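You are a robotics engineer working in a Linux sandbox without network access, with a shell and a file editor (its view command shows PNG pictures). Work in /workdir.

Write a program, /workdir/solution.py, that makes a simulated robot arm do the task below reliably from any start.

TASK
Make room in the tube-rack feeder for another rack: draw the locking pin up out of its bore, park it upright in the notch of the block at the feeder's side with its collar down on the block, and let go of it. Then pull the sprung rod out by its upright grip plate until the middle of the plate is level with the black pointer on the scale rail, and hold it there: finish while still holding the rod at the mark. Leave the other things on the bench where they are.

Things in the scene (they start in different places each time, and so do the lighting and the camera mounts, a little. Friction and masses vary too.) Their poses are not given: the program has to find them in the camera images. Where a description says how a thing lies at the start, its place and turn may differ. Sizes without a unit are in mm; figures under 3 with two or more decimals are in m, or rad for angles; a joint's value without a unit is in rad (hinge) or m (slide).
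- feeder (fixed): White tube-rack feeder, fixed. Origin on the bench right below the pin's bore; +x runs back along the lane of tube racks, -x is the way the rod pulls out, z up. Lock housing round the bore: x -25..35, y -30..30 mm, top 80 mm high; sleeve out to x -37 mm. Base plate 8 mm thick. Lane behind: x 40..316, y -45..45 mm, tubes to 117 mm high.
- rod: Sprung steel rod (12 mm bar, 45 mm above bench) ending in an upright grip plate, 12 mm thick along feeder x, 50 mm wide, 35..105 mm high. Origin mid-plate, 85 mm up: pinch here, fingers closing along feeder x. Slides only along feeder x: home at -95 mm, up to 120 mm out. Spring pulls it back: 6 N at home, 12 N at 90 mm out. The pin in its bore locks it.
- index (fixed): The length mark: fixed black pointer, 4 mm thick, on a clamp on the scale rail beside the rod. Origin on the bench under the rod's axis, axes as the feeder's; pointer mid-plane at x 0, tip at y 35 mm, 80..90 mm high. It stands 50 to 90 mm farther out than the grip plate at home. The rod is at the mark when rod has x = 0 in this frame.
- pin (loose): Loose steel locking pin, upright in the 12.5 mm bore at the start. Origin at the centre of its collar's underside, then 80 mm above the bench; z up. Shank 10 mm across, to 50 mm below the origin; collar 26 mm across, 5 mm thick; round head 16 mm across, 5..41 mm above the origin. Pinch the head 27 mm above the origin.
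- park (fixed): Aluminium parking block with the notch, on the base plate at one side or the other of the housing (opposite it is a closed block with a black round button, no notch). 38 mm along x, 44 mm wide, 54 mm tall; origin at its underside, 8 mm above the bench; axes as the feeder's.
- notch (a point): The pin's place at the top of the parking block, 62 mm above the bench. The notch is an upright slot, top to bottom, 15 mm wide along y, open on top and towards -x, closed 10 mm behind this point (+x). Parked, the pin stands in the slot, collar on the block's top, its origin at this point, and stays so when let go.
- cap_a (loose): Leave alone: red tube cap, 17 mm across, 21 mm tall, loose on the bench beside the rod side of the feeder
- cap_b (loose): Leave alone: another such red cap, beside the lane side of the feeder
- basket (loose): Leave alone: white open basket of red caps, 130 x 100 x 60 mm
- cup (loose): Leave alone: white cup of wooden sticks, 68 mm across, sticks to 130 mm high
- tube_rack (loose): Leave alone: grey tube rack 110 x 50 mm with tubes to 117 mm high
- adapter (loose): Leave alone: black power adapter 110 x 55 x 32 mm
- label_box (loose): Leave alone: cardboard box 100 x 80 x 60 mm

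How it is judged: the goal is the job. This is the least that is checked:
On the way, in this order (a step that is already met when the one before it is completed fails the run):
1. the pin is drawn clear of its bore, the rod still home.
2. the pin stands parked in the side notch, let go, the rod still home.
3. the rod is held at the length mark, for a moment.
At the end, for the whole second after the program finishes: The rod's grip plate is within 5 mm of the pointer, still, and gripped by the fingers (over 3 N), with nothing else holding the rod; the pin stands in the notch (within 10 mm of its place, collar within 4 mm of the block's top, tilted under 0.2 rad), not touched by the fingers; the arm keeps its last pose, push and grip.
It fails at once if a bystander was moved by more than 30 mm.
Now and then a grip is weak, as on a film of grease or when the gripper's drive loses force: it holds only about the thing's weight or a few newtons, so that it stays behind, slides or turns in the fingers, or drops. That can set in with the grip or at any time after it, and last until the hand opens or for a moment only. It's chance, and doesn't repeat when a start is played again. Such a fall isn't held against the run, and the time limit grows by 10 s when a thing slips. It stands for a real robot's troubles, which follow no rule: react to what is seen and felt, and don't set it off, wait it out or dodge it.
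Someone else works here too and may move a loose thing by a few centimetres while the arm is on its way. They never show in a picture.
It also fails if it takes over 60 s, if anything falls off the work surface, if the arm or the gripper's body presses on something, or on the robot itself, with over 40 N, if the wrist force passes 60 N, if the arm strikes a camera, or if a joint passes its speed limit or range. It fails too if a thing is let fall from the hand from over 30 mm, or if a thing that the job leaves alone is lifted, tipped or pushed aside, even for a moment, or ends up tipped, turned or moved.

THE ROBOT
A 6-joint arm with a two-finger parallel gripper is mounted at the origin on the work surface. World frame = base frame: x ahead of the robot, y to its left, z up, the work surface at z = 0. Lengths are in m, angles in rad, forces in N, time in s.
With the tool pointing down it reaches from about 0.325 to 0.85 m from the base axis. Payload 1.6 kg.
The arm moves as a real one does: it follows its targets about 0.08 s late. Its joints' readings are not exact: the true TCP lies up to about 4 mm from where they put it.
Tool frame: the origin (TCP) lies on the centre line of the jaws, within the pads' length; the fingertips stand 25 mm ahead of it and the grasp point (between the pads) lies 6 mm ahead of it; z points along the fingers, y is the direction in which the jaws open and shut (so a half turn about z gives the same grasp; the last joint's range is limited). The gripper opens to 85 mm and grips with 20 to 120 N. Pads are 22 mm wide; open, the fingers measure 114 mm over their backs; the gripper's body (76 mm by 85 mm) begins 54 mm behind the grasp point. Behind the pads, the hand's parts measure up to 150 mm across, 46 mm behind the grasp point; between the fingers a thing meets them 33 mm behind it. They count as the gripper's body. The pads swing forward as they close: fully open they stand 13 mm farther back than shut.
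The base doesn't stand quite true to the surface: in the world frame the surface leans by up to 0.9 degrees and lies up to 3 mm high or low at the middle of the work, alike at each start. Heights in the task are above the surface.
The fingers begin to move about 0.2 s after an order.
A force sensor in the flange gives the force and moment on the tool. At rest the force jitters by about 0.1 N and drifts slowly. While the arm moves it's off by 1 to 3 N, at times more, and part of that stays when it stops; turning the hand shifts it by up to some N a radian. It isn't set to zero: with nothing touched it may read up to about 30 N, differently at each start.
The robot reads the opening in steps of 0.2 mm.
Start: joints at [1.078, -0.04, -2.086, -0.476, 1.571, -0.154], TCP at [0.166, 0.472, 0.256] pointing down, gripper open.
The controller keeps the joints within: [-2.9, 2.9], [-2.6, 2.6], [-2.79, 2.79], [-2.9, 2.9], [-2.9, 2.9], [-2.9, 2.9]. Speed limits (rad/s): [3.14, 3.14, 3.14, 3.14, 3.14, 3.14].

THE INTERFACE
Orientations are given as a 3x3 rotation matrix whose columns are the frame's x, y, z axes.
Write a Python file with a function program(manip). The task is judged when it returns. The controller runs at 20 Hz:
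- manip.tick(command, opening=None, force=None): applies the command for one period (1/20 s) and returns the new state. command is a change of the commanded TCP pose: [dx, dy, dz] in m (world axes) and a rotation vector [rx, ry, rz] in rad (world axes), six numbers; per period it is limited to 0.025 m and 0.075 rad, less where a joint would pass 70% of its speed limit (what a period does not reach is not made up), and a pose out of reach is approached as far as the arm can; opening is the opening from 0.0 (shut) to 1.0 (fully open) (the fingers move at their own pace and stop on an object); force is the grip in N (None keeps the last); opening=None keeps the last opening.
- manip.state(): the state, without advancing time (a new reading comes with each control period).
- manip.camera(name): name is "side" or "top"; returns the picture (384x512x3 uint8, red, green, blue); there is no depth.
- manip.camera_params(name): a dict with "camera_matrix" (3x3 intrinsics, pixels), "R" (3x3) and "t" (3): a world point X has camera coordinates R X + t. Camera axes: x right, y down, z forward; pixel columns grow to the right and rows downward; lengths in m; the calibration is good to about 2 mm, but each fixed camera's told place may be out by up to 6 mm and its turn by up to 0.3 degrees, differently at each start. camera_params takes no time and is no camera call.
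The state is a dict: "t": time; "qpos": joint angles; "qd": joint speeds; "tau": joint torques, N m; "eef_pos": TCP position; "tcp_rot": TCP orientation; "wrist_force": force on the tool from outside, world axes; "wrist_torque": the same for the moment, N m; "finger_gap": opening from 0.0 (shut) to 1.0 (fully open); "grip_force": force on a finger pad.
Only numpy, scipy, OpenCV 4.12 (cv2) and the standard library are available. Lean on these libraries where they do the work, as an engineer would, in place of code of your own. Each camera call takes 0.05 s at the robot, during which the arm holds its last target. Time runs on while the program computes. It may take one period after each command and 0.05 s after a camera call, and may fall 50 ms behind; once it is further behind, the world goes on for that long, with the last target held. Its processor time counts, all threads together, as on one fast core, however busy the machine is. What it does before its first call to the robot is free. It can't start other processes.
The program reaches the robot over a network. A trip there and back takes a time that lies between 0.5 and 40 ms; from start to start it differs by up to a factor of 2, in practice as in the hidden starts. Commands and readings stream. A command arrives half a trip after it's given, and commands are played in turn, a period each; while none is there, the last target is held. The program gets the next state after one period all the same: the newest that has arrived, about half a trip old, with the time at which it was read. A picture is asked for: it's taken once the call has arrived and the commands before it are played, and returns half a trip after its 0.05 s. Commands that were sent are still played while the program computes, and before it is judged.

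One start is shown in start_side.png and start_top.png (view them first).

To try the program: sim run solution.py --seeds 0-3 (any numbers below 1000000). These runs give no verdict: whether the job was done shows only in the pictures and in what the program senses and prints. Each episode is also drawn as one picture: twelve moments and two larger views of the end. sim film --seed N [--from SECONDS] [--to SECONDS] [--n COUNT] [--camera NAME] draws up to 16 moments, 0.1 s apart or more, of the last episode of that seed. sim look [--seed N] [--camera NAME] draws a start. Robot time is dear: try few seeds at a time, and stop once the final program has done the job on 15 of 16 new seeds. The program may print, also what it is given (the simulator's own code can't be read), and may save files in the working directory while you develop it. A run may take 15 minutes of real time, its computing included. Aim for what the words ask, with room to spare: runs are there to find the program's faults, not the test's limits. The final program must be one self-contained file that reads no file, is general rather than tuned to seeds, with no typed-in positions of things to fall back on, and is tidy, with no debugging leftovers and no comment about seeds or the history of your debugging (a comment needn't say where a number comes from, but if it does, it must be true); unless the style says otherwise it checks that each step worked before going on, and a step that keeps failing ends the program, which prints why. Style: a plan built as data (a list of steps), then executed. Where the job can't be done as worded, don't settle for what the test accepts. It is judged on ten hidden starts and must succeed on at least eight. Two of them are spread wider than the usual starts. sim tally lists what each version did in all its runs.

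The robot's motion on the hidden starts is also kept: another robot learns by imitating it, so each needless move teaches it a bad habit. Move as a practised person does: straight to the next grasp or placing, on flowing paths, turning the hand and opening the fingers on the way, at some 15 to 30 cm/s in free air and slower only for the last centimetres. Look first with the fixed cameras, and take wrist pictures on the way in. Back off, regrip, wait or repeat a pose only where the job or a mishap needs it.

View /workdir/start_side.png

View /workdir/start_top.png

```bash
cd /workdir; ls -la; sim --help; sim run --help; sim look --help; sim film --help; nproc; python3 -c "import cv2,scipy,numpy;print(cv2.__version__,scipy.__version__,numpy.__version__)"
```

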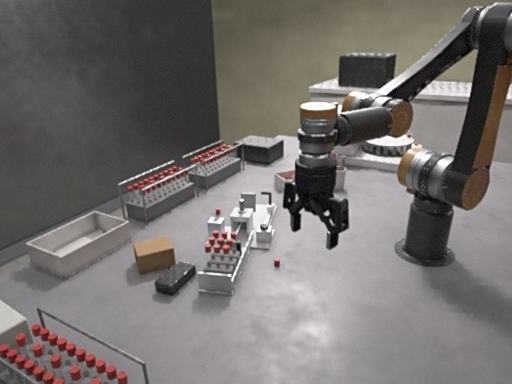

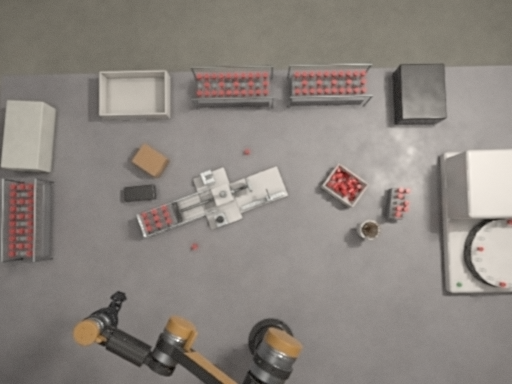

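```text
total 512
drwxr-xr-x  3 agent agent   4096 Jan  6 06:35 .
drwxr-xr-x 23 root  root    4096 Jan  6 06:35 ..
drwxr-xr-x  2 agent agent   4096 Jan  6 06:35 pics
-rw-r--r--  1 agent agent 267541 Jan  1  1970 start_side.png
-rw-r--r--  1 agent agent 237918 Jan  1  1970 start_top.png
usage: sim [-h] {run,look,film,tally} ...

positional arguments:
  {run,look,film,tally}

options:
  -h, --help            show this help message and exit
usage: sim run [-h] [--seeds SEEDS] [--film] program

positional arguments:
  program

options:
  -h, --help     show this help message and exit
  --seeds SEEDS
  --film
usage: sim look [-h] [--seed SEED] [--camera CAMERA]

options:
  -h, --help       show this help message and exit
  --seed SEED
  --camera CAMERA
usage: sim film [-h] [--seed SEED] [--from START] [--to STOP] [--n N]
                [--camera CAMERA]

options:
  -h, --help       show this help message and exit
  --seed SEED
  --from START
  --to STOP
  --n N
  --camera CAMERA
4
4.12.0 1.16.1 2.3.5
```

```bash
cd /workdir; python3 -c "
import cv2,numpy as np
a=cv2.imread('start_top.png')[140:260,130:300];b=cv2.imread('start_side.png')[180:300,170:300]
cv2.imwrite('z.png',np.hstack([cv2.resize(a,None,fx=6,fy=6,interpolation=cv2.INTER_CUBIC),cv2.resize(b,None,fx=6,fy=6,interpolation=cv2.INTER_CUBIC)]))"; sim look --seed 1; sim look --seed 2 --camera top; ls pics; sim tally
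```

View /workdir/z.png

```text
picture: /workdir/pics/look_1.png
picture: /workdir/pics/look_2.png
look_1.png
look_2.png
no runs yet
```

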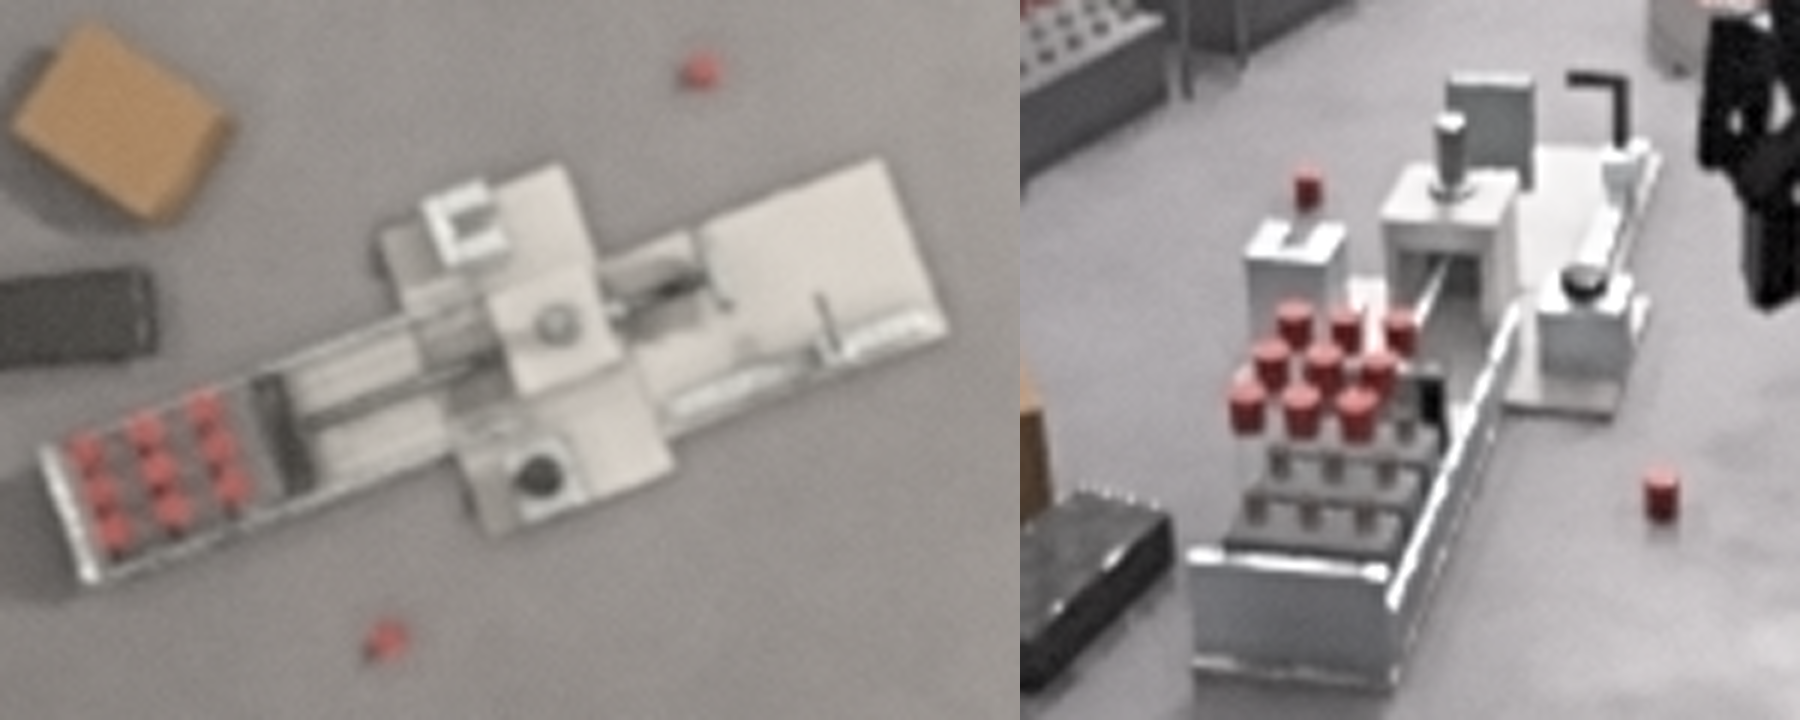

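```bash
cd /workdir; mkdir -p data; cat > grab.py <<'E'
import numpy as np, pickle, time, os
def program(manip):
    d={'s':manip.state()}
    for n in ('top','side'):
        d[n]=[manip.camera(n) for _ in range(2)]
        d[n+'_p']=manip.camera_params(n)
    d['s2']=manip.state()
    k=len(os.listdir('data'))
    pickle.dump(d,open('data/g_%d.pkl'%time.time_ns(),'wb'))
    np.set_printoptions(precision=4,suppress=True)
    print(d['top_p'],d['side_p'],d['s'],d['s2']['t'])
E
sim run grab.py --seeds 0-1; ls data pics
```

View /workdir/pics/look_1.png

```text
seed 0: ran (1.53 s)
  peaks (forces smoothed over 0.04 s; joint_speed as a share of its limit): {'wrist_N': 0.01, 'joint_speed': 0.0}
  printed:
    {'camera_matrix': array([[435.2031,   0.    , 256.8576],
           [  0.    , 435.2031, 197.3215],
           [  0.    ,   0.    ,   1.    ]]), 'R': array([[-0.0074, -1.    ,  0.0022],
           [-0.9963,  0.0072, -0.0859],
           [ 0.0859, -0.0028, -0.9963]]), 't': array([0.0238, 0.5285, 1.5545])} {'camera_matrix': array([[398.2801,   0.    , 258.3095],
           [  0.    , 398.2801, 196.1611],
           [  0.    ,   0.    ,   1.    ]]), 'R': array([[-0.8567, -0.5158,  0.0078],
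           [-0.2027,  0.3226, -0.9246],
           [ 0.4744, -0.7936, -0.3809]]), 't': array([0.46  , 0.1677, 1.1402])} {'t': 0.0, 'qpos': array([ 1.077 , -0.0398, -2.0887, -0.4734,  1.5691, -0.1539]), 'qd': array([ 0.0015, -0.0011, -0.0034, -0.0013, -0.0025, -0.0001]), 'tau': array([  0.1885, -19.8239,  16.5087,  -4.277 ,   0.0267,   0.0035]), 'eef_pos': array([0.1664, 0.4701, 0.2546]), 'tcp_rot': array([[ 0.3334,  0.9428, -0.0007],
           [ 0.9428, -0.3334, -0.0049],
           [-0.0049,  0.001 , -1.    ]]), 'wrist_force': array([  4.948 ,   9.3056, -15.5738]), 'wrist_torque': array([ 0.2326, -0.2945, -0.1015]), 'grip_force': 0.0, 'finger_gap': 1.0001170960187353} 0.2333
seed 1: ran (1.54 s)
  peaks (forces smoothed over 0.04 s; joint_speed as a share of its limit): {'wrist_N': 0.01, 'joint_speed': 0.0}
  printed:
    {'camera_matrix': array([[435.2031,   0.    , 256.8576],
           [  0.    , 435.2031, 197.3215],
           [  0.    ,   0.    ,   1.    ]]), 'R': array([[-0.0201, -0.9998, -0.0026],
           [-0.9955,  0.0203, -0.093 ],
           [ 0.093 ,  0.0007, -0.9957]]), 't': array([0.0467, 0.5232, 1.573 ])} {'camera_matrix': array([[398.2801,   0.    , 258.3095],
           [  0.    , 398.2801, 196.1611],
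           [  0.    ,   0.    ,   1.    ]]), 'R': array([[-0.866 , -0.4992, -0.0296],
           [-0.17  ,  0.3496, -0.9214],
           [ 0.4703, -0.7929, -0.3876]]), 't': array([0.4698, 0.1483, 1.16  ])} {'t': 0.0, 'qpos': array([ 1.077 , -0.0398, -2.0887, -0.4734,  1.5691, -0.1538]), 'qd': array([-0.0007,  0.0005, -0.0029, -0.0001,  0.0037,  0.0027]), 'tau': array([  0.1904, -19.8356,  16.5131,  -4.2757,   0.0365,   0.0083]), 'eef_pos': array([0.1664, 0.4701, 0.2546]), 'tcp_rot': array([[ 0.3335,  0.9428, -0.0007],
           [ 0.9428, -0.3334, -0.005 ],
           [-0.0049,  0.001 , -1.    ]]), 'wrist_force': array([ 1.3293, -9.017 , -4.0198]), 'wrist_torque': array([-0.0961,  0.0358, -0.1042]), 'grip_force': 0.0, 'finger_gap': 1.0001170960187353} 0.2417
2 run
data:
g_1799217401171537843.pkl
g_1799217401970790386.pkl

pics:
look_1.png
look_2.png
```

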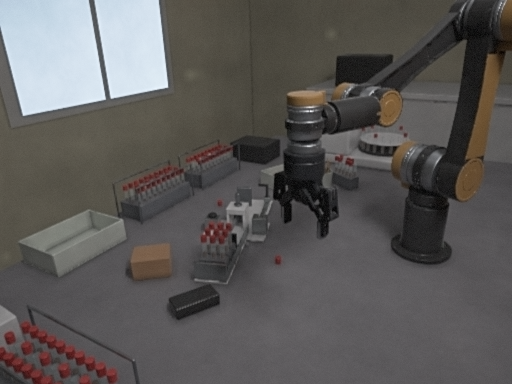

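```bash
cd /workdir; sim run grab.py --seeds 2-23 | grep -c ran; cat > common.py <<'E'
import numpy as np, pickle, glob, cv2
D=[pickle.load(open(f,'rb')) for f in sorted(glob.glob('/workdir/data/g_*.pkl'))]
def proj(p,X):
    c=np.asarray(X)@p['R'].T+p['t']; u=c@p['camera_matrix'].T
    return u[...,:2]/u[...,2:]
E
python3 -c "
from common import *
print(len(D))
T=[cv2.resize(d['top'][0][100:290,110:370,::-1],None,fx=1.8,fy=1.8,interpolation=cv2.INTER_CUBIC) for d in D]
cv2.imwrite('z.png',np.vstack([np.hstack(T[i:i+4]) for i in range(0,24,4)]))
T=[cv2.resize(d['side'][0][150:330,140:360,::-1],None,fx=2,fy=2,interpolation=cv2.INTER_CUBIC) for d in D]
cv2.imwrite('z2.png',np.vstack([np.hstack(T[i:i+4]) for i in range(0,24,4)]))
for d in D: print(np.round(-d['top_p']['R'].T@d['top_p']['t'],3),np.round(-d['side_p']['R'].T@d['side_p']['t'],3),d['top_p']['camera_matrix'][0,0],d['s']['eef_pos'].round(4))
"
```

View /workdir/z.png

View /workdir/z2.png

```text
22
24
[0.376 0.035 1.615] [-0.113  1.102  0.6  ] 435.20308865168187 [0.1664 0.4701 0.2546]
[0.393 0.024 1.594] [-0.113  1.088  0.586] 435.20308865168187 [0.1664 0.4701 0.2546]
[0.387 0.052 1.62 ] [-0.117  1.106  0.622] 435.20308865168187 [0.1664 0.4701 0.2546]
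[0.4   0.035 1.621] [-0.133  1.112  0.586] 435.20308865168187 [0.1664 0.4701 0.2546]
[0.377 0.022 1.618] [-0.098  1.075  0.615] 435.20308865168187 [0.1664 0.4701 0.2546]
[0.386 0.047 1.606] [-0.13   1.099  0.605] 435.20308865168187 [0.1664 0.4701 0.2546]
[0.413 0.021 1.609] [-0.113  1.089  0.599] 435.20308865168187 [0.1664 0.4701 0.2546]
[0.386 0.034 1.62 ] [-0.1    1.105  0.609] 435.20308865168187 [0.1664 0.4701 0.2546]
[0.408 0.043 1.611] [-0.099  1.09   0.624] 435.20308865168187 [0.1664 0.47   0.2546]
[0.372 0.026 1.599] [-0.131  1.084  0.606] 435.20308865168187 [0.1664 0.4701 0.2546]
[0.412 0.025 1.626] [-0.096  1.107  0.625] 435.20308865168187 [0.1664 0.4701 0.2546]
[0.382 0.027 1.626] [-0.107  1.086  0.628] 435.20308865168187 [0.1664 0.4701 0.2546]
[0.395 0.042 1.608] [-0.13   1.107  0.618] 435.20308865168187 [0.1664 0.4701 0.2546]
[0.41  0.032 1.622] [-0.127  1.095  0.616] 435.20308865168187 [0.1664 0.4701 0.2546]
[0.383 0.039 1.62 ] [-0.118  1.1    0.616] 435.20308865168187 [0.1664 0.4701 0.2546]
[0.407 0.035 1.613] [-0.122  1.085  0.604] 435.20308865168187 [0.1664 0.47   0.2546]
[0.386 0.012 1.617] [-0.096  1.077  0.592] 435.20308865168187 [0.1664 0.4701 0.2546]
[0.414 0.047 1.605] [-0.118  1.08   0.589] 435.20308865168187 [0.1664 0.4701 0.2546]
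[0.408 0.052 1.621] [-0.124  1.078  0.596] 435.20308865168187 [0.1664 0.4701 0.2546]
[0.396 0.018 1.618] [-0.125  1.098  0.619] 435.20308865168187 [0.1664 0.4701 0.2546]
[0.409 0.027 1.614] [-0.115  1.088  0.611] 435.20308865168187 [0.1664 0.4701 0.2546]
[0.407 0.051 1.605] [-0.121  1.102  0.603] 435.20308865168187 [0.1664 0.4701 0.2546]
[0.38  0.023 1.592] [-0.116  1.089  0.607] 435.20308865168187 [0.1664 0.4701 0.2546]
[0.398 0.038 1.628] [-0.129  1.084  0.615] 435.20308865168187 [0.1664 0.4701 0.2546]
```

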